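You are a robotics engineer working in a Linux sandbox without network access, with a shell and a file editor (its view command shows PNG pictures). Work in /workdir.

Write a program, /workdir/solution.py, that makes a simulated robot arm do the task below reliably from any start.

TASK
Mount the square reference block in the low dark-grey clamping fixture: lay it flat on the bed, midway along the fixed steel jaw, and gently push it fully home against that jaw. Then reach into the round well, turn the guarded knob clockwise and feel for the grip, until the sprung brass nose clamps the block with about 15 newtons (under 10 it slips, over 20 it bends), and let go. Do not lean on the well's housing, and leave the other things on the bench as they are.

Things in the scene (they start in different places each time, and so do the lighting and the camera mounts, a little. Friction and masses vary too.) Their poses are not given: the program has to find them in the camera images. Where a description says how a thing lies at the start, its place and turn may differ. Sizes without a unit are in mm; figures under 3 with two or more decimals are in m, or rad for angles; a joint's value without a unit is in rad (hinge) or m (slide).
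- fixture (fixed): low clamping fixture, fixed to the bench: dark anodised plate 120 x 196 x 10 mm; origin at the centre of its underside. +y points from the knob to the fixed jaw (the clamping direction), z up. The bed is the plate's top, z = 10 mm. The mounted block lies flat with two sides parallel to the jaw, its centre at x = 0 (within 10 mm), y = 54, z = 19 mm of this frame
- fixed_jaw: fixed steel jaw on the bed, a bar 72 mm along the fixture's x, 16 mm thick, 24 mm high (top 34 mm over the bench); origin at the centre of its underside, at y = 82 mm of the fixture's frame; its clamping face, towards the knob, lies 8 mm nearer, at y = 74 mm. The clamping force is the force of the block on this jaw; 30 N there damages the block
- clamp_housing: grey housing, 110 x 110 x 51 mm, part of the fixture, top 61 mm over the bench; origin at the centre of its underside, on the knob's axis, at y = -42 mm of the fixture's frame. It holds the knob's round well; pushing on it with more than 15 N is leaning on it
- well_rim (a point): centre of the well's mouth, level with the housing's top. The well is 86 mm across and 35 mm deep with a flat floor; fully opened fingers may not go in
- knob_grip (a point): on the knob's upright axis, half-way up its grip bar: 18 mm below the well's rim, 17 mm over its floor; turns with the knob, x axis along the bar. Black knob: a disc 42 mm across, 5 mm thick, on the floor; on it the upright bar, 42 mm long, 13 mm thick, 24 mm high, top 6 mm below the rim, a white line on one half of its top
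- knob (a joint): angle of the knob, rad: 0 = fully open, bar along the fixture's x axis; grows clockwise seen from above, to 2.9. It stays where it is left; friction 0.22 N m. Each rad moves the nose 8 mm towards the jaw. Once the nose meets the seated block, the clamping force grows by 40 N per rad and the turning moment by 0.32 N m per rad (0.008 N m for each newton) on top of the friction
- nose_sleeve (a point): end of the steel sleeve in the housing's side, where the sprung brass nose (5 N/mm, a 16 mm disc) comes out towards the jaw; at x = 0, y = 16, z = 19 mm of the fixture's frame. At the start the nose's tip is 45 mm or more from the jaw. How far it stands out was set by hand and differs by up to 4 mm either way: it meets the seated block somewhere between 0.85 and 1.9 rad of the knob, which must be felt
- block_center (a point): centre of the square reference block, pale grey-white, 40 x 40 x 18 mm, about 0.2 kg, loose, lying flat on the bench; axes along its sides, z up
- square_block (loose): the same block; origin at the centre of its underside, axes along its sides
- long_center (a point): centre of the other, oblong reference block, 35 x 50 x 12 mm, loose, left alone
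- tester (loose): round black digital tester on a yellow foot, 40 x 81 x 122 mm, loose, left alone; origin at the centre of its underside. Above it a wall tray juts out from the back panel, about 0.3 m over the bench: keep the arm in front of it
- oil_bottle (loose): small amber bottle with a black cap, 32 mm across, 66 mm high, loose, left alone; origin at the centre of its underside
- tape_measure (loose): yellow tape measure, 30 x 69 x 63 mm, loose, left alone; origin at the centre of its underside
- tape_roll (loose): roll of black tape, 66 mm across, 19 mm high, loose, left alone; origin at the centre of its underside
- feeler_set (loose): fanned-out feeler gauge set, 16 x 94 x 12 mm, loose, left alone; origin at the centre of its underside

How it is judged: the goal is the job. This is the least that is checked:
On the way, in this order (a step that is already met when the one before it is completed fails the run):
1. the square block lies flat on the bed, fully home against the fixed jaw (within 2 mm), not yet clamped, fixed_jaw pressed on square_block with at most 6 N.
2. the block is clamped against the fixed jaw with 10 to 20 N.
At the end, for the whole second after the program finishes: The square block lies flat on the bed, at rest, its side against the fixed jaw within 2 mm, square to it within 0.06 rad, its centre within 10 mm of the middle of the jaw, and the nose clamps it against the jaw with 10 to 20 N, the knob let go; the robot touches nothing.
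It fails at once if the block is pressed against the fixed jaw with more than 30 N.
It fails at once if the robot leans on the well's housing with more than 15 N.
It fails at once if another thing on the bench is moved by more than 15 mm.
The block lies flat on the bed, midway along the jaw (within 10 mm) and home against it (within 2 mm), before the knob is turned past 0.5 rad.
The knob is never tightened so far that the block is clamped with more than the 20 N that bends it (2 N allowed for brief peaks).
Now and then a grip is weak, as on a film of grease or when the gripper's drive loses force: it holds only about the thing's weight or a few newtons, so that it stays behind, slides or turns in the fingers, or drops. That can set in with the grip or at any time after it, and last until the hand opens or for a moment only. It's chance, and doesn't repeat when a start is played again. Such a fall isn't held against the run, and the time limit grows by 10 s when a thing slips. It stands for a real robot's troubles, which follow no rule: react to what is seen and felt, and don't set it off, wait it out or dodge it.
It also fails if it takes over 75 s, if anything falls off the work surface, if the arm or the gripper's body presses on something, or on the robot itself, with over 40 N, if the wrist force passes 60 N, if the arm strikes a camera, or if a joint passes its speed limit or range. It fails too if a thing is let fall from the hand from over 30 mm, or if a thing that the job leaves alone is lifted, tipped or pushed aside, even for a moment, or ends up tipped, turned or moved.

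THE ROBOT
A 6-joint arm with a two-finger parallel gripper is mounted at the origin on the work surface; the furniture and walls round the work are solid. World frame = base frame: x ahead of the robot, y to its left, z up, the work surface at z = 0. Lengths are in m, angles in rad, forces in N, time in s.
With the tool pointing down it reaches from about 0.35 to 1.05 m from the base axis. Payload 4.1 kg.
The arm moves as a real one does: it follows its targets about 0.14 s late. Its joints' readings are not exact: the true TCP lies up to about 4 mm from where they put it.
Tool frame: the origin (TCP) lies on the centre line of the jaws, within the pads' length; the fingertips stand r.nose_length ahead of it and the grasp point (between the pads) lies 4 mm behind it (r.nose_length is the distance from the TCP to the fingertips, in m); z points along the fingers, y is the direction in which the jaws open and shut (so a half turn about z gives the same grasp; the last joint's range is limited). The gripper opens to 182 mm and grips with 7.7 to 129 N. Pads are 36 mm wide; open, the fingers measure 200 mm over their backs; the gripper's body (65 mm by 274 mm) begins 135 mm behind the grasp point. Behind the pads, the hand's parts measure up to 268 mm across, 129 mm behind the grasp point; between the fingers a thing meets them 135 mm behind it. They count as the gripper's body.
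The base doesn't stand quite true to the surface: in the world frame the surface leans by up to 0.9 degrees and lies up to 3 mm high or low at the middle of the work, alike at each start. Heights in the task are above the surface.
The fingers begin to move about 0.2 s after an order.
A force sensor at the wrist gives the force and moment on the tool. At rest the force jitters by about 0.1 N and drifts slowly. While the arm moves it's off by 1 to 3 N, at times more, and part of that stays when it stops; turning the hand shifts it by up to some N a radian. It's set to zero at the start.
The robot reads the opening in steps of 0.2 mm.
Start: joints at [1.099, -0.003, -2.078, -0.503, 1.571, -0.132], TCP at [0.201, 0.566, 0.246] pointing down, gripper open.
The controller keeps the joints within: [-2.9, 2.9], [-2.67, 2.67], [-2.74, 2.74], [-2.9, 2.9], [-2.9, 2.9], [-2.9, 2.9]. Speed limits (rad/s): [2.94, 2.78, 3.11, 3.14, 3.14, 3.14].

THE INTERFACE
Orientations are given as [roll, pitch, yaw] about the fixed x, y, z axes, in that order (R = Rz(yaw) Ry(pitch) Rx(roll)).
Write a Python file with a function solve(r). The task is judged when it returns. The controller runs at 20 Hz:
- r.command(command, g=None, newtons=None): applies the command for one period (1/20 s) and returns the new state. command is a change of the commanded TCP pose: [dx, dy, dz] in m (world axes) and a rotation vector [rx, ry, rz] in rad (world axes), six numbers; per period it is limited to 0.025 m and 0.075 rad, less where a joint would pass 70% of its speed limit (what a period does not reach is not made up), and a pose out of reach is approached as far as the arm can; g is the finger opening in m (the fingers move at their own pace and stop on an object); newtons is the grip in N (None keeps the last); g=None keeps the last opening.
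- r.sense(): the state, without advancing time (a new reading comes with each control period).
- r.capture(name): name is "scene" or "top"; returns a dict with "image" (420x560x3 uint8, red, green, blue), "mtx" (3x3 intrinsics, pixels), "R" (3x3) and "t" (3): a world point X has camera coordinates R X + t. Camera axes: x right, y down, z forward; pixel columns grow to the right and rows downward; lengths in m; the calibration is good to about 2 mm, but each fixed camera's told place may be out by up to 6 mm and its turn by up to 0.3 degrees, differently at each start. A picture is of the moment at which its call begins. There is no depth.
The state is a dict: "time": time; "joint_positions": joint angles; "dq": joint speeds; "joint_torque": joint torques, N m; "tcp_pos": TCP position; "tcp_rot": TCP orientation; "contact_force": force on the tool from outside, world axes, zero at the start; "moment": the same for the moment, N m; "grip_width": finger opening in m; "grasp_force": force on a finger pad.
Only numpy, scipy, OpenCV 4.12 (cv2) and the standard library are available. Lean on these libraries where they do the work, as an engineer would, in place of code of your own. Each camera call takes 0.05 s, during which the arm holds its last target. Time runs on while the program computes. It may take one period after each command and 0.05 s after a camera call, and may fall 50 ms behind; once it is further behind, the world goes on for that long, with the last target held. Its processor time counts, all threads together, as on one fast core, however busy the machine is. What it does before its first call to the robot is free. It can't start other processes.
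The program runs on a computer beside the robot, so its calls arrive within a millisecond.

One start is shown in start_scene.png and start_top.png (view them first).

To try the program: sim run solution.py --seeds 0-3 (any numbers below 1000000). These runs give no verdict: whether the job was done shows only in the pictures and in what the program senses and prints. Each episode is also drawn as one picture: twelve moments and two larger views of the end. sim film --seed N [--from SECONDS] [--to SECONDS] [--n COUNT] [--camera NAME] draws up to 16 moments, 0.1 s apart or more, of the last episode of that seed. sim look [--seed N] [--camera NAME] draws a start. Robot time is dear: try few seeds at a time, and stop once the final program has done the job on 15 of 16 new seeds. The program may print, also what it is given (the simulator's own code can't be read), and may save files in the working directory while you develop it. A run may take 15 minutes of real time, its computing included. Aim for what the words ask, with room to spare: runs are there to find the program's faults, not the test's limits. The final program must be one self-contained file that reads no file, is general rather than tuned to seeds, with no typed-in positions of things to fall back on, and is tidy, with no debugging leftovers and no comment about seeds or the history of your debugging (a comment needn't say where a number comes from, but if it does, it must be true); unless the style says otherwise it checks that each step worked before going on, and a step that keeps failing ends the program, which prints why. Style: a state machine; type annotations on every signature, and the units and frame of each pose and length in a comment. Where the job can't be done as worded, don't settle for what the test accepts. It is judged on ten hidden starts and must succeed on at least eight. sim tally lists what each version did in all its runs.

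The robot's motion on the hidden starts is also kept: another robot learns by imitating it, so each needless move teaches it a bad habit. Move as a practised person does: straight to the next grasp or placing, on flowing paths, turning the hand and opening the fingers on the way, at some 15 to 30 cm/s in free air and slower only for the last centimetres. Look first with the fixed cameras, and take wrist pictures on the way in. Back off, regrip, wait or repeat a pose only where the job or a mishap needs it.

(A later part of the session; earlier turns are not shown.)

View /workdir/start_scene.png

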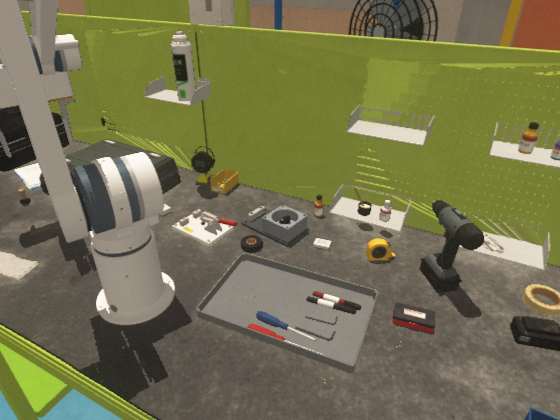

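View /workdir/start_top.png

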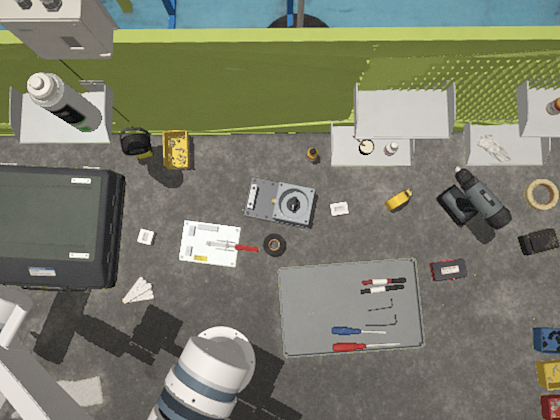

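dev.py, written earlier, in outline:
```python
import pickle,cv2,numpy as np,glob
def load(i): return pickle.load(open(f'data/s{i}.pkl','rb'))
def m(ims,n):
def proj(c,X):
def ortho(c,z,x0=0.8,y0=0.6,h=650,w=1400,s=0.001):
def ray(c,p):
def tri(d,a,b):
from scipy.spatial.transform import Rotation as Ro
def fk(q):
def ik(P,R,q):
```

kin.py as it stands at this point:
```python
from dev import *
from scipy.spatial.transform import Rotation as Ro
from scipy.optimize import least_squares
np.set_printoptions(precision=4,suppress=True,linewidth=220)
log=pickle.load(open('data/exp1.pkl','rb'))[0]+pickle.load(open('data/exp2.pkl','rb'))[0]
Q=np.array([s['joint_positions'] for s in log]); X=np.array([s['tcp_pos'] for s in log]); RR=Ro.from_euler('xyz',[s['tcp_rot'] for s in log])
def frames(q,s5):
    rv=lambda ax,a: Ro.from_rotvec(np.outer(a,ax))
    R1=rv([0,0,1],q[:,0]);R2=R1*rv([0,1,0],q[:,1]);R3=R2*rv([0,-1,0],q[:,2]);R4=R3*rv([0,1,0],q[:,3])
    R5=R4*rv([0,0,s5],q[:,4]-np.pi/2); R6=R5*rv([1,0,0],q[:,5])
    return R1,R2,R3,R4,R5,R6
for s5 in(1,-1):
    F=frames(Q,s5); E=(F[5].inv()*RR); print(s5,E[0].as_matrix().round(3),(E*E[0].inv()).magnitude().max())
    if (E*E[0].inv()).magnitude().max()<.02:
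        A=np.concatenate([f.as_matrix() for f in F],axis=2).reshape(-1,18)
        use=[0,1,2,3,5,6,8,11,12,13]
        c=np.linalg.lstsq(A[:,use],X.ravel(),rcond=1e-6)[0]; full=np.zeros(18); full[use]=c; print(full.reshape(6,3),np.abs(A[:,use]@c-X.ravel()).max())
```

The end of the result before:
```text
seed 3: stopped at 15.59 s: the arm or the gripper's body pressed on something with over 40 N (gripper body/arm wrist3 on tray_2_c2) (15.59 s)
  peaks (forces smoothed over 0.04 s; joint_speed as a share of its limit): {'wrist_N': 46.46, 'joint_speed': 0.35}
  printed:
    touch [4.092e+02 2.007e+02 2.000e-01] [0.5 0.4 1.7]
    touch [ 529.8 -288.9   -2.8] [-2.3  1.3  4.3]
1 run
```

```bash
cd /workdir; cat > solution.py <<'E'
"""Mount the square reference block in the clamping fixture and clamp it with about 15 N.

Units are m, rad, N and s throughout. Frames:
  world    the robot's base frame, as the joint readings give it
  seen     the world as the top camera gives it; it is a few mm off, and the hand in the picture
           tells by how much
  fixture  origin under the plate's centre, +y from the knob to the fixed jaw, z up
  tool     origin at the TCP, z along the fingers, y the way they open
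A hand pose is [x, y, z, lean_x, lean_y, yaw]: the TCP's position, and a hand that points straight
down, is turned by yaw and is then leant by the rotation vector (lean_x, lean_y, 0).
A flat pose is [x, y, yaw].
"""
from __future__ import annotations

import itertools
from dataclasses import dataclass
from enum import Enum, auto
from typing import Any, Callable, Iterator, Sequence

import cv2
import numpy as np
from scipy import ndimage, optimize
from scipy.spatial.transform import Rotation

Array = np.ndarray
Leg = tuple[Array, float]  # a hand pose, and the speed in m/s on the way to it

DT = 0.05  # control period, s

# The parts, m, fixture frame.
BLOCK = (0.040, 0.040, 0.018)
OBLONG = (0.035, 0.050, 0.012)
BED_Z = 0.010
JAW_FACE_Y = 0.074
JAW_TOP_Z = 0.034
NOSE_TOP_Z = 0.027
SEAT_Y = JAW_FACE_Y - BLOCK[1] / 2  # centre of the mounted block
KNOB_Y = -0.042
RIM_Z = 0.061
BAR_TOP_Z = 0.055
BAR_THICKNESS = 0.013
FIXTURE_BOXES = np.array([  # [low corner, high corner]
    [[-0.060, -0.098, -1.0], [0.060, 0.098, BED_Z]],
    [[-0.036, JAW_FACE_Y, -1.0], [0.036, 0.090, JAW_TOP_Z]],
    [[-0.055, -0.097, -1.0], [0.055, 0.013, RIM_Z]],
])

# The clamp.
CLAMP_FORCE = 15.0  # N
FORCE_PER_RAD = 40.0  # N for each rad of the knob, once the nose bears
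MOMENT_PER_NEWTON = 0.008  # N m on the knob for each N of clamping force
FIRST_BITE, LAST_BITE = 0.85, 1.9  # knob angles between which the nose meets the block, rad

# The hand, m, tool frame.
TIP = 0.008  # fingertips ahead of the TCP
PAD_WIDTH = 0.036
FINGER_THICKNESS = 0.009
BODY = (0.065, 0.274)
BODY_BOTTOM, BODY_TOP = 0.128, 0.261  # behind the TCP
WRIST_RADIUS, WRIST_TOP = 0.038, 0.40

# The work cell, m, world frame: where things are looked for, and the furniture to keep out of.
WORK_AREA = np.array([[0.27, -0.60], [0.67, 0.30]])
FURNITURE = np.array([  # [low corner, high corner]
    [[0.693, -2.0, -1.0], [2.0, 2.0, 2.0]],  # back panel, less 3 mm: the hand may come closer to it
    [[0.565, 0.208, 0.325], [2.0, 0.44, 2.0]],  # left wall tray
    [[0.565, 0.18, -1.0], [2.0, 0.44, 0.125]],  # room for the tester beneath it
    [[0.570, -2.0, 0.318], [2.0, -0.352, 2.0]],  # right wall trays
    [[0.565, -2.0, -1.0], [2.0, -0.32, 0.115]],  # low wall trays and what stands in them
    [[0.20, 0.285, -1.0], [0.55, 2.0, 0.135]],  # tool case
    [[0.30, -2.0, -1.0], [0.56, -0.625, 0.23]],  # drill
])
CLEARANCE = 0.008  # wanted between the hand and anything else
GATE = np.array([0.37, 0.22, 0.19])  # TCP position just past the tool case, on the way in

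# How the job is done.
FAST, NEAR, FINE = 0.28, 0.12, 0.04  # speeds, m/s
TURN_RATE = 1.25  # fastest turn of the hand, rad/s
BLOCK_OPENING, KNOB_OPENING = 0.054, 0.030  # m
CARRY_GRIP, LIGHT_GRIP, KNOB_GRIP = 25.0, 7.7, 16.0  # N
BLOCK_LEAD = 0.004  # the block is held this far along tool x, so that it meets the jaw before the pads
CARRY_HEIGHT = RIM_Z + 0.014  # of the block's underside over the bench, m
MAX_TRIES = 3  # of any one step


class Failure(Exception):
    """The job cannot go on."""


# ---------------------------------------------------------------------------------------- geometry

def bench_z(xy: Array) -> float:
    """Height of the bench, m, at a world position: the base stands slightly out of true."""
    return float(-0.0009 - 0.0035 * (xy[0] - 0.44) + 0.0055 * xy[1])


def turn_z(angle: float) -> Array:
    """Matrix of a turn about z by an angle in rad."""
    c, s = np.cos(angle), np.sin(angle)
    return np.array([[c, -s, 0.0], [s, c, 0.0], [0.0, 0.0, 1.0]])


def place(flat: Sequence[float], points: Any) -> Array:
    """Points, m, of a thing that lies on the bench at a flat pose, in that pose's parent frame."""
    return np.asarray(points) @ turn_z(flat[2]).T + [flat[0], flat[1], bench_z(flat)]


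def local(flat: Sequence[float], points: Array) -> Array:
    """The inverse of place()."""
    return (points - [flat[0], flat[1], bench_z(flat)]) @ turn_z(flat[2])


def attitude(pose: Array) -> Rotation:
    """Tool-to-world rotation of one hand pose, or of each of several."""
    zero = np.zeros_like(pose[..., 5:])
    down = Rotation.from_euler("xyz", np.concatenate([zero + np.pi, zero, pose[..., 5:]], axis=-1))
    return Rotation.from_rotvec(np.concatenate([pose[..., 3:5], zero], axis=-1)) * down


def hand_pose(point: Array, held: Sequence[float], yaw: float, roll: float, pitch: float) -> Array:
    """Hand pose that puts the tool-frame point `held` at `point`, m.

    A positive roll leans the wrist towards -y of the tool, a positive pitch towards -x, rad.
    """
    pose = np.array([0.0, 0.0, 0.0, *(turn_z(yaw) @ [-roll, -pitch, 0.0])[:2], yaw])
    pose[:3] = point - attitude(pose).apply(held)
    return pose


def shifted(pose: Array, offset: Any) -> Array:
    """A hand pose moved by an offset, m, in the pose's own parent frame."""
    return pose + np.r_[offset, 0.0, 0.0, 0.0]


def withdrawn(pose: Array, distance: float) -> Array:
    """A hand pose drawn back along its fingers by a distance in m."""
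    return shifted(pose, attitude(pose).apply([0.0, 0.0, -distance]))


def rectangle(x: float, y: float, size_x: float, size_y: float, z: float) -> Array:
    """Corners of a level rectangle centred on (x, y, z), anticlockwise, m."""
    return np.array([[x + i * size_x / 2, y + j * size_y / 2, z]
                     for i, j in ((1, 1), (-1, 1), (-1, -1), (1, -1))])


def circle(diameter: float, z: float) -> Array:
    """Twenty points on a level circle about the z axis, m."""
    angle = np.linspace(0, 2 * np.pi, 20, endpoint=False)
    return np.column_stack([diameter / 2 * np.cos(angle), diameter / 2 * np.sin(angle), np.full(20, z)])


def outline(corners: Array, count: int) -> Array:
    """`count` points along each side of a polygon."""
    return np.linspace(corners, np.roll(corners, -1, axis=0), count, endpoint=False).reshape(-1, 3)


def finger_points(opening: float, heights: Sequence[float] = (0.0,)) -> Array:
    """Points round both fingers at some heights over their tips, m, tool frame."""
    middle = (opening + FINGER_THICKNESS) / 2
    return np.vstack([outline(rectangle(0, side * middle, PAD_WIDTH, FINGER_THICKNESS, TIP - height), 2)
                      for side in (-1, 1) for height in heights])


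HAND_POINTS = np.vstack(  # the gripper's body and the wrist, m, tool frame
    [outline(rectangle(0, 0, *BODY, -back), 12) for back in (BODY_BOTTOM, BODY_TOP)]
    + [circle(2 * WRIST_RADIUS, -back) for back in np.linspace(BODY_TOP + 0.02, WRIST_TOP, 4)])


def swept(poses: Array, points: Array) -> Array:
    """Tool-frame points at each of some hand poses, as one list of positions, m."""
    poses = np.atleast_2d(poses)
    return (points @ attitude(poses).as_matrix().transpose(0, 2, 1) + poses[:, None, :3]).reshape(-1, 3)


def box_gap(points: Array, boxes: Array) -> float:
    """Least gap, m, between points and axis-aligned boxes; negative inside one."""
    spread = np.ascontiguousarray(points.T)
    return min(float(np.maximum(low[:, None] - spread, spread - high[:, None]).max(axis=0).min())
               for low, high in boxes)


def glide(start: Array, legs: Sequence[Leg]) -> Array:
    """Hand poses, one for each period, through the legs' poses with the corners rounded off."""
    poses = np.array([start] + [pose for pose, _ in legs])
    steps = np.diff(poses, axis=0)
    spans = np.maximum(np.linalg.norm(steps[:, :3], axis=1) / [speed for _, speed in legs],
                       np.linalg.norm(steps[:, 3:], axis=1) / TURN_RATE)
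    times = np.r_[0.0, np.cumsum(spans + 1e-6)]
    clock = np.arange(-3 * DT, times[-1] + 5 * DT, DT)
    path = np.column_stack([np.interp(clock, times, column) for column in poses.T])
    window = np.hanning(11)
    return ndimage.convolve1d(path, window / window.sum(), axis=0, mode="nearest")


# ------------------------------------------------------------------------------------------ vision

class Picture:
    """A picture from a fixed camera. Positions are in m in the seen frame, pixels are (column, row)."""

    def __init__(self, shot: dict[str, Array]) -> None:
        self.rgb = shot["image"].astype(np.float32)
        self.grey = self.rgb.mean(axis=2)
        self.matrix = shot["mtx"] @ np.column_stack([shot["R"], shot["t"]])
        self.eye = -shot["R"].T @ shot["t"]

    def project(self, points: Array) -> Array:
        scaled = points @ self.matrix[:, :3].T + self.matrix[:, 3]
        return scaled[..., :2] / scaled[..., 2:]

    def on_plane(self, pixels: Array, z: float) -> Array:
        rays = np.linalg.solve(self.matrix[:, :3], np.column_stack([pixels, np.ones(len(pixels))]).T).T
        return self.eye + rays * (z - self.eye[2]) / rays[:, 2:]

    def sample(self, points: Array, layer: Array | None = None, order: int = 1) -> Array:
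        """Brightness, or the value of another image-sized layer, where the points appear."""
        pixels = self.project(points)
        return ndimage.map_coordinates(self.grey if layer is None else layer,
                                       [pixels[..., 1], pixels[..., 0]], order=order, mode="nearest")

    def mask(self, points: Array, margin: int) -> Array:
        """The pixels within a margin of the points' convex hull."""
        hull = cv2.convexHull(np.round(self.project(points)).astype(np.int32))
        filled = cv2.fillConvexPoly(np.zeros(self.grey.shape, np.uint8), hull, 1)
        return cv2.dilate(filled, np.ones((2 * margin + 1,) * 2, np.uint8)) > 0


@dataclass
class Fixture:
    flat: Array  # flat pose, seen frame
    knob: float  # the knob's angle, rad, clockwise from fully open
    gap: float  # from the nose's tip to the jaw, m


def box_faces(top: Array, height: float, eye: Array) -> list[Array]:
    """The faces of an upright box that can be seen from `eye`, the top last."""
    drop = np.array([0.0, 0.0, height])
    sides = [np.array([a, b, b - drop, a - drop]) for a, b in zip(top, np.roll(top, -1, axis=0))
             if (b - a)[0] * (eye - a)[1] < (b - a)[1] * (eye - a)[0]]
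    return sides + [top]


def coverage(polygon: Array, pixels: Array) -> Array:
    """The share of each pixel that a convex polygon covers."""
    edges = np.roll(polygon, -1, axis=0) - polygon
    normals = edges[:, ::-1] * [-1, 1] / (np.linalg.norm(edges, axis=1, keepdims=True) + 1e-9)
    normals *= np.sign(np.sum(normals * (polygon.mean(axis=0) - polygon)))
    inside = normals @ pixels.T - np.sum(normals * polygon, axis=1, keepdims=True)
    return np.clip(0.5 + inside.min(axis=0) / 1.3, 0, 1)


def fit_faces(picture: Picture, model: Callable[[Array], list[Array]], guess: Array,
              region: Array) -> tuple[Array, float]:
    """Fit a model of evenly coloured faces, listed back to front, to a region of the picture.

    The parameters are a flat pose and maybe one more angle. Returns them, and the share of the
    region's contrast that is left unexplained.
    """
    rows, columns = np.nonzero(region)
    pixels, seen = np.column_stack([columns, rows]).astype(float), picture.rgb[rows, columns]
    unit = np.array([0.001, 0.001, 0.02, 0.1])[:len(guess)]

    def residual(steps: Array) -> Array:
        free, layers = np.ones(len(pixels)), []
        for face in reversed(model(guess + (steps - 10) * unit)):
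            layers.append(free * coverage(picture.project(face), pixels))
            free = free - layers[-1]
        shares = np.array(layers + [free])
        colours = np.linalg.solve(shares @ shares.T + 1e-3 * np.eye(len(shares)), shares @ seen)
        return (shares.T @ colours - seen).ravel()

    fit = optimize.least_squares(residual, np.full(len(guess), 10.0), diff_step=0.01, loss="soft_l1",
                                 f_scale=15, max_nfev=12, xtol=2e-3, ftol=1e-3)
    return guess + (fit.x - 10) * unit, float(np.sqrt(np.mean(fit.fun ** 2)) / seen.std())


def fixture_faces(flat: Array, knob_angle: float, eye: Array) -> list[Array]:
    """Plate, jaw, housing, well, knob and its white line, back to front, m, seen frame."""
    knob = [*place(flat, [0, KNOB_Y, 0])[:2], flat[2] - knob_angle]
    return [*box_faces(place(flat, rectangle(0, 0, 0.120, 0.196, BED_Z)), BED_Z, eye),
            *box_faces(place(flat, rectangle(0, 0.082, 0.072, 0.016, JAW_TOP_Z)), JAW_TOP_Z - BED_Z, eye),
            *box_faces(place(flat, rectangle(0, KNOB_Y, 0.110, 0.110, RIM_Z)), RIM_Z - BED_Z, eye),
            place(knob, circle(0.086, RIM_Z)),
            place(knob, circle(0.086, 0.026)),
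            place(knob, circle(0.042, 0.031)),
            place(knob, rectangle(0, 0, 0.042, BAR_THICKNESS, BAR_TOP_Z)),
            place(knob, rectangle(-0.011, 0, 0.016, 0.003, BAR_TOP_Z))]


def fixture_guesses(picture: Picture) -> list[Array]:
    """Rough flat poses, best first: a dark knob in a pale housing, with a bright bar beside it."""
    xs, ys = np.mgrid[WORK_AREA[0, 0]:WORK_AREA[1, 0]:0.003, WORK_AREA[0, 1]:WORK_AREA[1, 1]:0.003]
    plan = picture.sample(np.stack([xs, ys, np.full_like(xs, 0.043)], axis=-1))
    spot = (np.hypot(*np.mgrid[-17:18, -17:18]) > 7).astype(np.float32)
    score = cv2.matchTemplate(np.pad(plan, 17, mode="edge"), spot, cv2.TM_CCOEFF_NORMED)
    peaks = np.argwhere(score == ndimage.maximum_filter(score, 15))
    peaks = peaks[np.argsort(-score[tuple(peaks.T)])[:5]]

    def row(y: float, z: float) -> Array:
        return np.linspace([-0.03, y - KNOB_Y, z], [0.03, y - KNOB_Y, z], 20)

    points = np.vstack([circle(0.025, 0.04), circle(0.098, RIM_Z), row(0.082, JAW_TOP_Z),
                        row(0.055, BED_Z), row(0.105, 0.0)])
    tones = np.repeat([0.0, 0.7, 1.0, 0.35, 0.35], 20)
    yaws = np.arange(-np.pi, np.pi, 0.04)
    turned = np.array([points @ turn_z(yaw).T for yaw in yaws])
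    ranked = []
    for i, j in peaks:
        match = np.corrcoef(tones, picture.sample(turned + [xs[i, j], ys[i, j], 0.0]))[0, 1:]
        knob = (xs[i, j], ys[i, j], yaws[np.argmax(match)])
        ranked.append((match.max(), np.r_[place(knob, [0, -KNOB_Y, 0])[:2], knob[2]]))
    return [flat for _, flat in sorted(ranked, key=lambda entry: -entry[0])]


def find_fixture(picture: Picture) -> Fixture | None:
    """The fixture in a top picture, if it can be made out."""
    for guess in fixture_guesses(picture):
        region = picture.mask(np.vstack(fixture_faces(guess, 0.0, picture.eye)), 1)
        found, misfit = fit_faces(picture, lambda p: fixture_faces(p[:3], p[3], picture.eye),
                                  np.r_[guess, 0.12], region)
        if misfit < 0.68:
            xs, ys = np.mgrid[-0.005:0.0051:0.0025, 0.014:0.040:0.0005]
            strip = place(found, np.stack([xs, ys, np.full_like(xs, 0.023)], axis=-1))
            brass = picture.sample(strip, picture.rgb[..., 0] - picture.rgb[..., 2]).mean(axis=0)
            weight = np.clip(brass - (brass.max() + np.median(brass)) / 2, 1e-9, None)
            tip_y = np.average(ys[0], weights=weight) + 0.002
            return Fixture(found[:3], float(np.clip(found[3], 0.0, 0.4)), max(JAW_FACE_Y - tip_y, 0.045))
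    return None


def fit_block(picture: Picture, guess: Array, size: Sequence[float], base: float) -> tuple[Array, float]:
    """Flat pose, seen frame, and misfit of a block whose underside is `base` m over the bench."""
    def model(flat: Array) -> list[Array]:
        return box_faces(place(flat, rectangle(0, 0, size[0], size[1], base + size[2])), size[2], picture.eye)

    return fit_faces(picture, model, guess, picture.mask(np.vstack(model(guess)), 3))


def find_block(picture: Picture) -> Array | None:
    """Flat pose, seen frame, of the square block on the bench, if it can be made out."""
    pale = cv2.morphologyEx(picture.rgb.min(axis=2), cv2.MORPH_TOPHAT, np.ones((25, 25), np.uint8)) > 55
    count, labels, stats, _ = cv2.connectedComponentsWithStats(
        cv2.morphologyEx(pale.astype(np.uint8), cv2.MORPH_OPEN, np.ones((5, 5), np.uint8)))
    best, least = None, 0.5
    for label in range(1, count):
        if not 100 < stats[label, cv2.CC_STAT_AREA] < 400:
            continue
        top = picture.on_plane(np.argwhere(labels == label)[:, ::-1], BLOCK[2])
        centre, sides, degrees = cv2.minAreaRect(top[:, :2].astype(np.float32))
        if not (np.all((WORK_AREA[0] < centre) & (centre < WORK_AREA[1]))
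                and min(sides) > 0.03 and max(sides) < 0.056):
            continue
        guess = np.array([*centre, np.radians(degrees + 90 * (sides[0] > sides[1]))])
        flat, misfit = fit_block(picture, guess, BLOCK, 0.0)
        if misfit < least and misfit < fit_block(picture, guess, OBLONG, 0.0)[1]:
            best, least = flat, misfit
    return best


def free_room(picture: Picture, block: Array) -> Array:
    """For each pixel, the distance in m to the nearest thing on the bench other than the block."""
    own = picture.mask(place(block, np.vstack([rectangle(0, 0, *BLOCK[:2], z) for z in (0, BLOCK[2])])), 2)
    around = picture.mask(place(block, circle(0.2, 0.0)), 0)
    ratio = cv2.blur(picture.rgb, (3, 3)) / np.median(picture.rgb[around], axis=0)
    taken = (np.ptp(ratio, axis=2) > 0.3) | (ratio.mean(axis=2) > 1.4) | (ratio.mean(axis=2) < 0.55)
    metres_per_pixel = 0.1 / np.linalg.norm(np.diff(picture.project(place(block, [[0, 0, 0], [0, 0.1, 0]])), axis=0))
    return ndimage.distance_transform_edt(~(taken & ~own)) * metres_per_pixel


def find_hand(picture: Picture, pose: Array, azimuth: float) -> Array | None:
    """How far the hand appears from a hand pose: [dx, dy, dyaw], from the edges of its white top.

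    `azimuth` is the arm's heading, rad; the forearm hides the edges that lie that way.
    """
    along = np.arange(0.062, 0.122, 0.005)
    edge = [((sx * BODY[0] / 2, sy * y), (sx, 0)) for sx in (-1, 1) for sy in (-1, 1) for y in along]
    edge += [((x, sy * BODY[1] / 2), (0, sy)) for sy in (-1, 1) for x in np.linspace(-0.018, 0.018, 13)]
    turn = attitude(pose).as_matrix()
    spots, normals = (np.array(column) @ turn[:, :2].T for column in zip(*edge))
    top = pose[:3] - BODY_TOP * turn[:, 2]
    wrist = picture.on_plane(picture.project(top - 0.06 * turn[:, 2])[None], top[2])[0]
    arm = (top + spots - wrist) @ turn_z(azimuth)
    clear = np.hypot(np.maximum(arm[:, 0], 0.0), arm[:, 1]) > 0.055
    spots, normals = spots[clear], normals[clear]

    reach = np.arange(-0.018, 0.018, 0.00025)
    profiles = picture.sample(top + spots[:, None] + reach[:, None] * normals[:, None])
    fall = -ndimage.gaussian_filter1d(profiles, 5, axis=1, order=1)
    sharp = fall.max(axis=1) > 0.8
    outward = reach[fall.argmax(axis=1)][sharp] - 0.0005
    design = np.column_stack([normals[:, :2], np.cross(spots, normals)[:, 2]])[sharp]

    def residual(offset: Array) -> Array:
        return np.r_[design @ offset - outward, offset[2] * 0.1]

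    offset = np.zeros(3)
    for loss, scale in (("soft_l1", 0.0005), ("cauchy", 0.0007)):
        offset = optimize.least_squares(residual, offset, loss=loss, f_scale=scale, x_scale=[1e-3, 1e-3, 1e-2]).x
    agree = np.abs(residual(offset)[:-1]) < 0.0012
    support = np.linalg.eigvalsh(design[agree, :2].T @ design[agree, :2])
    return offset if support[0] > 5 else None


# ---------------------------------------------------------------------------------------- planning

@dataclass
class Grasp:
    """A way to take the block and to bring it to the bed. Hand poses are in the seen frame."""
    pick: Array  # hand pose at the block
    roll: float  # lean of the hand against the block, rad, as in hand_pose()
    pitch: float
    way_in: list[Leg]  # from wherever the hand is to `pick`
    way_out: list[Leg]  # from `pick` until the block is clear of its surroundings


def underside(roll: float, pitch: float) -> Array:
    """Where the centre of the block's underside is to be held, m, tool frame."""
    lowest = np.abs(np.sin(roll)) * (BLOCK_OPENING / 2 + FINGER_THICKNESS) + np.abs(np.sin(pitch)) * PAD_WIDTH / 2
    return np.array([BLOCK_LEAD, 0.0, TIP + max(0.007, lowest + 0.0035)])


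def seat_pose(fixture: Fixture, held: Array, roll: float, pitch: float) -> Array:
    """Hand pose, seen frame, with the block home, leaning as far from the back panel as it must."""
    for lean in np.arange(roll, 0.45, 0.01):
        raised = BLOCK[0] / 2 * np.sin(lean - roll)
        pose = hand_pose(place(fixture.flat, [0, SEAT_Y, BED_Z + raised]), held,
                         fixture.flat[2] + np.pi / 2, lean, pitch)
        if box_gap(swept(pose, HAND_POINTS), FURNITURE[:1]) >= CLEARANCE:
            return pose
    raise Failure("the fixture stands too near the back panel for the hand")


def way_down(fixture: Fixture, seat: Array, sidestep: float) -> list[Leg]:
    """Legs from the carrying height into the gap between jaw and nose, ending just over the bed.

    They slant towards the jaw all the way, so that the joints' friction is taken up for the push.
    """
    standoff = min((fixture.gap - BLOCK[1]) / 2, 0.004) - sidestep
    back = turn_z(fixture.flat[2]) @ [0.0, -1.0, 0.0]
    spare = box_gap(swept(seat, HAND_POINTS), FURNITURE[:1]) - CLEARANCE

    def over(height: float, more: float) -> Array:
        off_panel = max(0.0, 0.15 * (height - 0.02) - spare)
        return shifted(seat, back * (standoff + more) + [-off_panel, 0.0, height])

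    return [(over(CARRY_HEIGHT - BED_Z, 0.006), FAST), (over(0.036, 0.0025), NEAR),
            (over(0.020, 0.0003), FINE), (over(0.003, 0.0), FINE)]


def plan_grasp(picture: Picture, fixture: Fixture, block: Array, base: float, start: Array) -> Grasp:
    """The plainest grasp that keeps the hand clear, for a block `base` m over the bench."""
    room = free_room(picture, block)
    fingers = finger_points(BLOCK_OPENING, (0.0, 0.03, 0.06))
    seat_yaw = fixture.flat[2] + np.pi / 2
    needed = float(np.linalg.norm(seat_pose(fixture, underside(0.0, 0.0), 0.0, 0.0)[3:5]))
    heading = np.arctan2(block[1], block[0]) - 0.15  # the first joint's angle, roughly
    yaws = [yaw for yaw in block[2] % (np.pi / 2) + np.arange(-2, 3) * np.pi / 2 if abs(heading - yaw) < 2.75]
    rolls = {min(needed, 0.18), 0.0, 0.09, 0.18, -0.09}
    routes = ((0.075, 0.0), (0.075, 0.04), (0.045, 0.08), (0.024, 0.13))  # (lift, drawn towards the base), m

    def effort(yaw: float, roll: float, pitch: float, route: tuple[float, float]) -> float:
        return (0.5 * (abs(yaw - start[5]) + abs(yaw - seat_yaw)) + 2 * abs(roll) + 5 * abs(pitch)
                + 8 * max(needed - roll, 0.0) + 5 * route[1])

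    options = [option for option in itertools.product(yaws, rolls, (0.0, -0.08, 0.08, -0.16, 0.16), routes)
               if abs(option[1]) + abs(option[2]) < 0.27]
    best, least, shortfall = None, np.inf, 0.0
    for yaw, roll, pitch, (lift, inward) in sorted(options, key=lambda option: effort(*option)):
        cost = effort(yaw, roll, pitch, (lift, inward))
        if cost >= least:
            break
        held = underside(roll, pitch)
        pick = hand_pose(place(block, [0, 0, base]), held, yaw, roll, pitch)
        tips = swept(pick, finger_points(BLOCK_OPENING))
        cost += 400 * max(CLEARANCE - picture.sample(tips, room).min(), 0.0)
        if cost >= least or box_gap(swept(pick, HAND_POINTS), FURNITURE) < 0.002:
            continue
        above = withdrawn(pick, lift)
        aside = shifted(above, [-inward, -0.5 * inward * np.sign(block[1] - fixture.flat[1]), 0.1 * inward])
        way_in = [(aside, FAST), (above, NEAR), (withdrawn(pick, 0.02), NEAR), (pick, FINE)]
        if start[1] > GATE[1]:
            share = np.linalg.norm(GATE - start[:3]) / (np.linalg.norm(GATE - start[:3]) + np.linalg.norm(aside[:3] - GATE))
            way_in.insert(0, (np.r_[GATE, (start + share * (aside - start))[3:]], FAST))
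        way_out = [(above, 1.5 * NEAR), (aside, FAST)]
        inbound = glide(start, way_in)[::-2]
        outbound = glide(pick, way_out + way_down(fixture, seat_pose(fixture, held, roll, pitch), 0.0)[:1])[::2]
        carried = swept(outbound, np.vstack([fingers, outline(rectangle(BLOCK_LEAD, 0, *BLOCK[:2], held[2]), 2)]))
        low = np.vstack([swept(inbound, fingers), carried])
        gap = box_gap(np.vstack([swept(np.vstack([inbound, outbound]), HAND_POINTS), low]), FURNITURE)
        if base == 0.0:
            gap = min(gap, box_gap(local(fixture.flat, low), FIXTURE_BOXES) + 0.002)
        cost += 1000 * max(CLEARANCE - gap, 0.0)
        if cost < least:
            best, least, shortfall = Grasp(pick, roll, pitch, way_in, way_out), cost, CLEARANCE - gap
    if best is None or shortfall > CLEARANCE - 0.001:
        raise Failure("there is no room for the hand round the block")
    return best


def knob_pose(fixture: Fixture) -> Array:
    """Hand pose, seen frame, at the knob's bar, leaning so that it can turn past the back panel."""
    engaged = 0.013  # how far the fingers reach down the bar, m
    middle = place(fixture.flat, [0, KNOB_Y, BAR_TOP_Z - engaged / 2])
    for lean in np.arange(0.0, 0.35, 0.01):
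        pose = hand_pose(middle, [0, 0, TIP - engaged / 2], np.pi / 2, lean, 0.0)
        sweep = np.array([np.r_[pose[:5], yaw] for yaw in np.arange(0.0, 1.6, 0.1)])
        if box_gap(swept(sweep, HAND_POINTS), FURNITURE[:1]) >= CLEARANCE:
            return np.r_[pose[:5], fixture.flat[2] - fixture.knob]
    raise Failure("the knob stands too near the back panel for the hand")


# --------------------------------------------------------------------------------------------- arm

class Arm:
    """The robot, driven by hand poses in the seen frame."""

    def __init__(self, robot: Any) -> None:
        self.robot = robot
        self.state = robot.sense()
        self.target = self.read_pose(0.0)  # hand pose asked for last, seen frame
        self.sent = [self.target.copy()] * 2  # the last two hand poses commanded, world frame
        self.ideal = self.target.copy()  # where an arm without friction would now be, world frame
        self.offset = np.zeros(6)  # seen minus world, as now applied
        self.measured_offset = np.zeros(6)  # seen minus world, as last measured
        self.opening: float | None = None
        self.grip: float | None = None

    def read_pose(self, near_yaw: float) -> Array:
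        """The hand pose by the joint readings, world frame, its yaw within pi of `near_yaw`."""
        turn = Rotation.from_euler("xyz", self.state["tcp_rot"])
        lean = Rotation.align_vectors(turn.apply([0, 0, 1]), [0, 0, -1])[0]
        across = (lean.inv() * turn).apply([1, 0, 0])
        yaw = near_yaw + (np.arctan2(across[1], across[0]) - near_yaw + np.pi) % (2 * np.pi) - np.pi
        return np.r_[self.state["tcp_pos"], lean.as_rotvec()[:2], yaw]

    @property
    def pose(self) -> Array:
        """The present hand pose, seen frame."""
        return self.read_pose(self.target[5]) + self.measured_offset

    @property
    def force(self) -> Array:
        """Force on the hand, N, world axes."""
        return np.array(self.state["contact_force"])

    @property
    def width(self) -> float:
        """The fingers' opening, m."""
        return float(self.state["grip_width"])

    def fingers(self, opening: float, grip: float) -> None:
        """Order an opening in m and a grip in N with the next step."""
        self.opening, self.grip = opening, grip

    def step(self, target: Array) -> None:
        """Head for a hand pose for one period, making up most of what joint friction holds back."""
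        self.target = target.copy()
        self.offset += 0.35 * (self.measured_offset - self.offset)
        held_back = np.clip(self.ideal - self.read_pose(target[5]), *np.outer([-1, 1], [0.012] * 3 + [0.04] * 3))
        last = self.sent[-1]
        change = target - self.offset + 0.6 * held_back - last
        change /= max(1.0, np.linalg.norm(change[:3]) / 0.024, np.linalg.norm(change[3:]) / 0.073)
        turn = (attitude(last + change) * attitude(last).inv()).as_rotvec()
        self.state = self.robot.command(np.r_[change[:3], turn], self.opening, self.grip)
        self.advance(last + change)

    def advance(self, command: Array) -> None:
        """Run the model of the arm's lag on by one period."""
        self.ideal = self.ideal + 0.5 * (np.mean(self.sent, axis=0) - self.ideal)
        self.sent = [self.sent[-1], command]

    def hold(self, seconds: float) -> None:
        for _ in range(round(seconds / DT)):
            self.step(self.target)

    def picture(self) -> Picture:
        """A top picture. The arm keeps its target meanwhile."""
        shot = self.robot.capture("top")
        self.state = self.robot.sense()
        self.advance(self.sent[-1])
        return Picture(shot)

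    def sight_hand(self) -> Picture:
        """Take a top picture, and correct the seen-to-world offset by the hand in it."""
        pose, azimuth = self.pose, float(self.state["joint_positions"][0])
        picture = self.picture()
        error = find_hand(picture, pose, azimuth)
        if error is not None:
            self.measured_offset[[0, 1, 5]] += error
        print("sight", round(self.state["time"], 2), error, self.measured_offset[[0, 1, 5]])  #DEV
        return picture

    def follow(self, legs: Sequence[Leg], funnel: float = 0.0) -> Iterator[float]:
        """Glide along legs, yielding after each period the target's height, m, over the last pose.

        The hand does not come down past the height `funnel` until it is on its line.
        """
        path, waited = glide(self.target, legs), 0
        lateral = np.full(len(path), np.inf)
        for index, target in enumerate(path):
            height = target[2] - path[-1, 2]
            while 0.0 < funnel and height < funnel <= self.target[2] - path[-1, 2] and waited < 20:
                lateral = np.linalg.norm(path[max(index - 8, 0):index, :2] - self.pose[:2], axis=1)
                if lateral.min() < 0.002:
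                    break
                waited += 1
                self.step(self.target)
            self.step(target)
            if np.linalg.norm(self.force) > 30.0:
                raise Failure("the hand ran into something")
            yield height
        print("waited", waited)  #DEV

    def move(self, legs: Sequence[Leg]) -> None:
        for _ in self.follow(legs):
            pass

    def await_fingers(self) -> None:
        """Hold still until the fingers have moved as ordered and come to rest."""
        widths = [self.width]
        while len(widths) < 40 and (len(widths) < 7 or np.ptp(widths[-3:]) > 0.0003):
            self.step(self.target)
            widths.append(self.width)


# --------------------------------------------------------------------------------------------- job

class State(Enum):
    LOOK = auto()
    PICK = auto()
    CARRY = auto()
    PUSH_HOME = auto()
    TAKE_KNOB = auto()
    TIGHTEN = auto()
    LET_GO = auto()
    DONE = auto()


class Job:
    """The state machine: each state does one step, checks it and returns the next state."""

    fixture: Fixture
    grasp: Grasp
    seat: Array  # hand pose with the block home, seen frame
    knob: Array  # hand pose at the knob's bar, seen frame

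    def __init__(self, robot: Any) -> None:
        self.arm = Arm(robot)

    def run(self) -> None:
        steps = {State.LOOK: self.look, State.PICK: self.pick, State.CARRY: self.carry,
                 State.PUSH_HOME: self.push_home, State.TAKE_KNOB: self.take_knob,
                 State.TIGHTEN: self.tighten, State.LET_GO: self.let_go}
        state = State.LOOK
        while state is not State.DONE:
            print(state.name, round(self.arm.state["time"], 2))  #DEV
            state = steps[state]()

    def look(self) -> State:
        picture = self.arm.picture()
        self.fixture, block = find_fixture(picture), find_block(picture)
        self.grasp = plan_grasp(picture, self.fixture, block, 0.0, self.arm.target)
        print(self.fixture, block, self.grasp.pick, self.grasp.roll, self.grasp.pitch)  #DEV
        return State.PICK

    def pick(self) -> State:
        arm, grasp = self.arm, self.grasp
        arm.fingers(BLOCK_OPENING, CARRY_GRIP)
        sights = [0.07, 0.035]
        for height in arm.follow(grasp.way_in, funnel=0.02):
            if sights and height < sights[0]:
                sights.pop(0)
                arm.sight_hand()
        arm.fingers(0.0, CARRY_GRIP)
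        arm.await_fingers()
        pose = arm.pose
        print("pick err", pose - grasp.pick, arm.width)  #DEV
        centre = grasp.pick[:3] + attitude(grasp.pick).apply(underside(grasp.roll, grasp.pitch))
        held = attitude(pose).inv().apply(centre - pose[:3]) * [1, 0, 1]
        self.seat = seat_pose(self.fixture, held, grasp.roll, grasp.pitch)
        print("seat", self.seat)  #DEV
        return State.CARRY

    def carry(self) -> State:
        arm = self.arm
        down = way_down(self.fixture, self.seat, 0.0)
        sights = [0.04]
        for height in arm.follow(self.grasp.way_out + down, funnel=0.025):
            if sights and height < sights[0] and np.linalg.norm(arm.target[:2] - self.seat[:2]) < 0.02:
                sights.pop(0)
                arm.sight_hand()
        arm.fingers(0.0, LIGHT_GRIP)
        rest = arm.force
        for _ in range(40):
            arm.step(shifted(arm.target, [0, 0, -0.005 * DT]))
            if (arm.force - rest)[2] > 1.5 or arm.pose[2] < self.seat[2] - 0.002:
                break
        arm.target[2] = arm.pose[2]
        print("bed at", (arm.pose - self.seat) * 1000, arm.force - rest, arm.width)  #DEV
        return State.PUSH_HOME

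    def push_home(self) -> State:
        arm = self.arm
        ahead = turn_z(self.fixture.flat[2])[:, 1]
        rest = arm.force
        for _ in range(100):
            arm.step(shifted(arm.target, ahead * 0.004 * DT))
            if (rest - arm.force) @ ahead > 4.0:
                break
        print("jaw at", (arm.pose - self.seat)[:3] @ ahead * 1000, arm.force - rest, arm.width)  #DEV
        arm.target[:2] = arm.pose[:2]
        arm.fingers(BLOCK_OPENING - 0.002, LIGHT_GRIP)
        arm.hold(0.35)
        return State.TAKE_KNOB

    def take_knob(self) -> State:
        arm = self.arm
        self.knob = knob_pose(self.fixture)
        back = turn_z(self.fixture.flat[2]) @ [0.0, -0.004, 0.0]
        clear = shifted(withdrawn(arm.target, 0.068), back + [-0.005, 0, 0])
        legs = [(shifted(withdrawn(arm.target, 0.03), back), NEAR), (clear, NEAR),
                (withdrawn(self.knob, 0.036), FAST), (withdrawn(self.knob, 0.02), 0.07), (self.knob, 0.06)]
        sights = [0.03]
        for height in arm.follow(legs, funnel=0.017):
            if arm.target[2] > 0.06:
                arm.fingers(KNOB_OPENING, KNOB_GRIP)
            if sights and height < sights[0] and np.linalg.norm(arm.target[:2] - self.knob[:2]) < 0.02:
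                sights.pop(0)
                arm.sight_hand()
        arm.fingers(0.0, KNOB_GRIP)
        arm.await_fingers()
        print("knob", self.knob, (arm.pose - self.knob) * 1000, arm.force, arm.width)  #DEV
        return State.TIGHTEN

    def tighten(self) -> State:
        arm = self.arm
        angles, moments = [], []
        goal = LAST_BITE + 0.4
        while self.fixture.flat[2] - arm.target[5] < goal:
            arm.step(arm.target - np.r_[0, 0, 0, 0, 0, 0.45 * DT])
            angle = self.fixture.flat[2] - arm.pose[5]
            if angle > 0.5:
                angles.append(angle)
                moments.append(-attitude(arm.pose).apply([0, 0, 1]) @ arm.state["moment"])
            if len(moments) > 14 and np.mean(moments[-3:]) - np.median(moments[:12]) > 0.085:
                break
        arm.hold(0.4)
        return State.LET_GO

    def let_go(self) -> State:
        self.arm.fingers(KNOB_OPENING, KNOB_GRIP)
        self.arm.hold(0.35)
        self.arm.move([(withdrawn(self.arm.target, 0.04), NEAR)])
        return State.DONE


def solve(r: Any) -> None:
    try:
        Job(r).run()
    except Failure as failure:
        print(f"Stopped: {failure}")
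E
cat > wrap.py <<'E'

import pickle as _pk
np.set_printoptions(precision=4,suppress=True,linewidth=200)
_solve=solve
class _R:
    def __init__(s,r): s.r=r; s.log=[]; s.pics=[]; s.nose_length=r.nose_length
    def sense(s): return s.r.sense()
    def capture(s,n):
        st=s.r.sense(); c=s.r.capture(n); s.pics.append(dict(s=st,name=n,top=c)); return c
    def command(s,c,g=None,newtons=None):
        st=s.r.command(c,g,newtons); a=_ARM[0]; s.log.append(dict(st,target=a.target-a.offset,g=g,n=newtons,c=c)); return st
_ARM=[]
_init=Arm.__init__
def _i(self,robot): _init(self,robot); _ARM[:]=[self]
Arm.__init__=_i
def solve(r):
    w=_R(r)
    try:
        _solve(w)
        for n in ('top','scene'): w.capture(n)
    finally:
        k='%08d'%(abs(w.pics[0]['top']['t'][0])*1e8); _pk.dump((w.log,w.pics),open(f'data/run_{k}.pkl','wb')); print('KEY',k)
E
cat > go.sh <<'E'
#!/bin/bash
cat solution.py $2 wrap.py > devrun.py
sim run devrun.py --seeds $1 > last.log
python3 - <<'P'
import re,os
for blk in re.split(r'(?m)^(?=seed \d+:)',open('last.log').read()):
    k=re.search(r'KEY (\d+)',blk); s=re.match(r'seed (\d+)',blk)
    if k and s: os.rename(f'data/run_{k[1]}.pkl',f'data/r{s[1]}.pkl')
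P
grep -v KEY last.log
E
chmod +x go.sh
cat > offl.py <<'E'
from dev import *
import solution as S, time, sys
start=np.array([.2,.565,.246,0,0,1.23])
for f in sorted(glob.glob('data/s*.pkl'),key=lambda f:int(f[6:-4])):
    d=pickle.load(open(f,'rb')); pic=S.Picture(d['top']); t0=time.process_time()
    fx=S.find_fixture(pic); t1=time.process_time(); b=S.find_block(pic); t2=time.process_time()
    try: g=S.plan_grasp(pic,fx,b,0.,start)
    except Exception as e: print(f,fx,b,repr(e)); continue
    t3=time.process_time(); seat=S.seat_pose(fx,S.underside(g.roll,g.pitch),g.roll,g.pitch)
    print(f[6:-4],fx.flat.round(3),'k %.2f gap %.1f'%(fx.knob,fx.gap*1e3),b.round(3),'yaw %.2f roll %.2f pitch %.2f'%(g.pick[5],g.roll,g.pitch),'out',(g.way_out[-1][0]-g.pick)[:3].round(3),'seat lean %.2f knob lean %.2f'%(np.linalg.norm(seat[3:5]),np.linalg.norm(S.knob_pose(fx)[3:5])),'t %.2f %.2f %.2f'%(t1-t0,t2-t1,t3-t2))
E
export OMP_NUM_THREADS=1 OPENBLAS_NUM_THREADS=1; python3 offl.py; python3 - <<'E'
from dev import *
import solution as S,time
pics=pickle.load(open('data/exp1.pkl','rb'))[1]+pickle.load(open('data/exp2.pkl','rb'))[1]
for p in pics:
    class R:
        def sense(s): return p['s']
    a=S.Arm(R()); t=time.time(); e=S.find_hand(S.Picture(p['top']),a.pose,p['s']['joint_positions'][0]); print(a.pose,None if e is None else e*1000,time.time()-t)
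E
```

```text
0 [ 0.512 -0.122 -0.341] k 0.04 gap 48.5 [ 0.486 -0.296  1.186] yaw 1.19 roll 0.18 pitch 0.00 out [-0.012  0.005  0.074] seat lean 0.18 knob lean 0.00 t 0.28 0.16 0.15
1 [ 0.545 -0.121  0.27 ] k 0.20 gap 51.7 [ 0.391 -0.374  1.271] yaw 1.27 roll 0.00 pitch 0.00 out [0.    0.    0.075] seat lean 0.00 knob lean 0.10 t 0.46 0.24 0.11
2 [ 0.543 -0.091 -0.242] k 0.16 gap 50.1 [ 0.444 -0.245  2.925] yaw 1.35 roll 0.08 pitch 0.00 out [-0.006  0.001  0.075] seat lean 0.08 knob lean 0.00 t 0.53 0.38 0.10
3 [ 0.569 -0.05   0.059] k 0.17 gap 48.1 [ 0.521 -0.492  2.407] yaw 0.84 roll 0.00 pitch 0.00 out [-0.13   0.065  0.037] seat lean 0.14 knob lean 0.20 t 0.47 0.18 0.98
4 [ 0.545 -0.088 -0.255] k 0.22 gap 45.7 [ 0.503 -0.239  0.853] yaw 0.85 roll 0.09 pitch 0.00 out [-0.005  0.004  0.075] seat lean 0.09 knob lean 0.00 t 0.38 0.13 0.10
5 [ 0.544 -0.125 -0.13 ] k 0.22 gap 45.9 [0.517 0.035 2.354] yaw 0.78 roll 0.05 pitch 0.00 out [-0.003  0.003  0.075] seat lean 0.05 knob lean 0.00 t 0.31 0.13 0.09
6 [ 0.533 -0.09  -0.071] k 0.22 gap 47.0 [0.503 0.226 1.732] yaw 1.73 roll 0.00 pitch 0.00 out [-0.13  -0.065  0.037] seat lean 0.00 knob lean 0.00 t 0.50 0.21 0.24
7 [ 0.553 -0.102 -0.157] k 0.11 gap 50.3 [ 0.378 -0.325  0.6  ] yaw 0.60 roll 0.11 pitch 0.00 out [-0.005  0.007  0.075] seat lean 0.11 knob lean 0.02 t 0.52 0.23 0.15
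8 [ 0.563 -0.1    0.177] k 0.08 gap 48.1 [0.474 0.182 2.754] yaw 1.18 roll 0.07 pitch 0.00 out [-0.005  0.002  0.075] seat lean 0.07 knob lean 0.19 t 0.35 0.17 0.12
9 [ 0.505 -0.143  0.167] k 0.24 gap 46.0 [0.47  0.204 0.418] yaw 0.42 roll 0.00 pitch 0.00 out [0.    0.    0.075] seat lean 0.00 knob lean 0.00 t 0.57 0.23 0.23
10 [ 0.526 -0.175 -0.21 ] k 0.12 gap 47.3 [ 0.396 -0.207  0.656] yaw 0.66 roll 0.00 pitch 0.00 out [0.    0.    0.075] seat lean 0.00 knob lean 0.00 t 0.35 0.22 0.12
11 [ 0.484 -0.069 -0.288] k 0.04 gap 52.9 [0.392 0.189 1.105] yaw 2.68 roll 0.00 pitch 0.00 out [0.    0.    0.075] seat lean 0.00 knob lean 0.00 t 0.59 0.17 0.17
12 [ 0.577 -0.033 -0.194] k 0.08 gap 50.9 [ 0.502 -0.217  0.826] yaw 0.83 roll 0.18 pitch 0.00 out [-0.01   0.009  0.074] seat lean 0.27 knob lean 0.18 t 0.44 0.19 0.13
13 [ 0.502 -0.033 -0.146] k 0.10 gap 47.6 [ 0.533 -0.204  1.452] yaw 1.45 roll 0.00 pitch 0.00 out [0.    0.    0.075] seat lean 0.00 knob lean 0.00 t 0.41 0.23 0.12
14 [ 0.477 -0.208  0.229] k 0.10 gap 50.4 [0.529 0.056 2.566] yaw 1.00 roll 0.00 pitch 0.00 out [0.    0.    0.075] seat lean 0.00 knob lean 0.00 t 0.32 0.21 0.12
data/s15.pkl Fixture(flat=array([ 0.5757, -0.1091, -0.2657]), knob=0.20322274352734826, gap=np.float64(0.05289208009297598)) [0.5505 0.2176 0.596 ] Failure('there is no room for the hand round the block')
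[ 0.4192  0.1     0.1998 -0.0001  0.0014  1.5702] [-0.9841 -5.0652 -2.9754] 0.028998374938964844
[ 0.4602 -0.0993  0.0906  0.0011 -0.0017 -0.    ] [ -0.8138  -3.895  -12.5668] 0.032471418380737305
[ 0.5007 -0.0999  0.0911  0.0012 -0.0016  1.5692] [ -1.0352  -4.1482 -12.684 ] 0.026296138763427734
[ 0.5464 -0.0973  0.0907  0.0008  0.0006  1.574 ] [ -1.2623  -4.3583 -13.8366] 0.03046727180480957
[ 0.42   -0.3298  0.0205  0.0012  0.0004  1.5699] [ -1.099   -3.9443 -12.5524] 0.03503775596618652
[ 0.416   0.1061  0.2027  0.0002 -0.0032  1.5648] [-1.0177 -4.1875 -3.8064] 0.029808521270751953
[ 0.5003 -0.0996  0.101   0.1011 -0.2506  1.5703] [  0.4181  -2.1327 -11.5125] 0.035539865493774414
[ 0.5    -0.0995  0.1006  0.0016  0.      1.57  ] [ -0.4956  -3.1854 -14.2081] 0.035201072692871094
[ 0.5002 -0.0998  0.1007  0.0007 -0.1796  0.017 ] [  0.0545  -2.4561 -14.2029] 0.029728412628173828
[ 0.5002 -0.0998  0.1007 -0.     -0.1814 -2.1125] [-0.3562 -3.2738 -4.9578] 0.03214573860168457
```

```bash
cd /workdir; export OMP_NUM_THREADS=1 OPENBLAS_NUM_THREADS=1; python3 - <<'E'
from dev import *
import solution as S
ims=[]
for i in range(16):
    d=load(i); pic=S.Picture(d['top']); g=np.r_[S.fixture_guesses(pic)[0],.12]; out=[g[:3].copy()]
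    for k in range(3):
        g,mf=S.fit_faces(pic,lambda p:S.fixture_faces(p[:3],p[3],pic.eye),g,pic.mask(np.vstack(S.fixture_faces(g[:3],0,pic.eye)),1)); out+=[g,round(mf,3)]
    print(i,*out)
    b=S.find_block(pic); room=S.free_room(pic,b); u=pic.project(S.place(b,[0,0,0])).astype(int)-30
    im=d['top']['image'][:,:,::-1].copy(); im[room==0]=im[room==0]*[.6,.6,0]+[0,0,255]
    ims.append(cv2.resize(im[u[1]:u[1]+60,u[0]:u[0]+60],None,fx=5,fy=5,interpolation=0))
cv2.imwrite('pics/z.png',m(ims,6))
E
```

View /workdir/pics/z.png

```text
0 [ 0.5136 -0.123  -0.3816] [ 0.5124 -0.1221 -0.3406  0.0438] 0.542 [ 0.5124 -0.1221 -0.34    0.0434] 0.541 [ 0.5124 -0.1221 -0.34    0.0434] 0.542
1 [ 0.5475 -0.1207  0.1784] [ 0.5453 -0.1209  0.2699  0.1985] 0.53 [ 0.5454 -0.1209  0.2674  0.192 ] 0.526 [ 0.5454 -0.1209  0.2674  0.192 ] 0.526
2 [ 0.5369 -0.0904 -0.1416] [ 0.5433 -0.0908 -0.242   0.1594] 0.567 [ 0.5431 -0.0907 -0.2384  0.1608] 0.572 [ 0.5431 -0.0907 -0.2389  0.1593] 0.571
3 [ 0.5726 -0.0511 -0.0616] [ 0.569  -0.0496  0.059   0.17  ] 0.504 [ 0.569  -0.0495  0.058   0.1697] 0.5 [ 0.569  -0.0495  0.0577  0.1688] 0.5
4 [ 0.5451 -0.0894 -0.3416] [ 0.5446 -0.0882 -0.255   0.2224] 0.469 [ 0.5445 -0.0882 -0.2549  0.2233] 0.472 [ 0.5445 -0.0882 -0.2547  0.2234] 0.472
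5 [ 0.5462 -0.127  -0.2216] [ 0.5444 -0.1251 -0.13    0.218 ] 0.574 [ 0.5444 -0.1251 -0.1297  0.2184] 0.573 [ 0.5444 -0.1251 -0.1297  0.2184] 0.573
6 [ 0.5356 -0.0907 -0.1816] [ 0.5333 -0.0897 -0.0707  0.2182] 0.472 [ 0.5333 -0.0896 -0.0726  0.2165] 0.471 [ 0.5333 -0.0896 -0.0728  0.2177] 0.471
7 [ 0.5539 -0.1034 -0.2616] [ 0.5531 -0.1025 -0.1566  0.1115] 0.472 [ 0.5531 -0.1025 -0.1571  0.1111] 0.475 [ 0.5531 -0.1025 -0.1574  0.1107] 0.475
8 [ 0.5579 -0.1     0.2184] [ 0.5627 -0.1002  0.1767  0.0753] 0.493 [ 0.5627 -0.1002  0.1769  0.0729] 0.498 [ 0.5627 -0.1002  0.1768  0.0693] 0.498
9 [ 0.5075 -0.1411  0.0584] [ 0.5048 -0.1431  0.1666  0.237 ] 0.549 [ 0.5049 -0.1431  0.1641  0.2348] 0.54 [ 0.5049 -0.1431  0.1639  0.2344] 0.54
10 [ 0.5219 -0.1744 -0.1416] [ 0.5255 -0.1748 -0.2098  0.1198] 0.563 [ 0.5255 -0.1748 -0.2093  0.1206] 0.565 [ 0.5255 -0.1748 -0.2094  0.1206] 0.565
11 [ 0.4866 -0.072  -0.3816] [ 0.4843 -0.0692 -0.2876  0.0381] 0.492 [ 0.4839 -0.0691 -0.2772  0.0487] 0.49 [ 0.4838 -0.0691 -0.2761  0.05  ] 0.49
12 [ 0.5795 -0.0349 -0.3016] [ 0.5773 -0.0335 -0.1937  0.0806] 0.451 [ 0.5773 -0.0334 -0.1943  0.0846] 0.453 [ 0.5773 -0.0334 -0.1946  0.0878] 0.453
13 [ 0.5042 -0.034  -0.2216] [ 0.5016 -0.0333 -0.1457  0.097 ] 0.461 [ 0.5016 -0.0333 -0.1457  0.097 ] 0.459 [ 0.5016 -0.0333 -0.1457  0.097 ] 0.459
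14 [ 0.4755 -0.2047  0.1784] [ 0.4769 -0.2076  0.2293  0.099 ] 0.572 [ 0.4768 -0.2076  0.2279  0.0982] 0.574 [ 0.4768 -0.2076  0.2276  0.0965] 0.574
15 [ 0.5766 -0.111  -0.3816] [ 0.5757 -0.1091 -0.2657  0.2032] 0.529 [ 0.5757 -0.1091 -0.2665  0.2045] 0.527 [ 0.5757 -0.1091 -0.267   0.2048] 0.527
```

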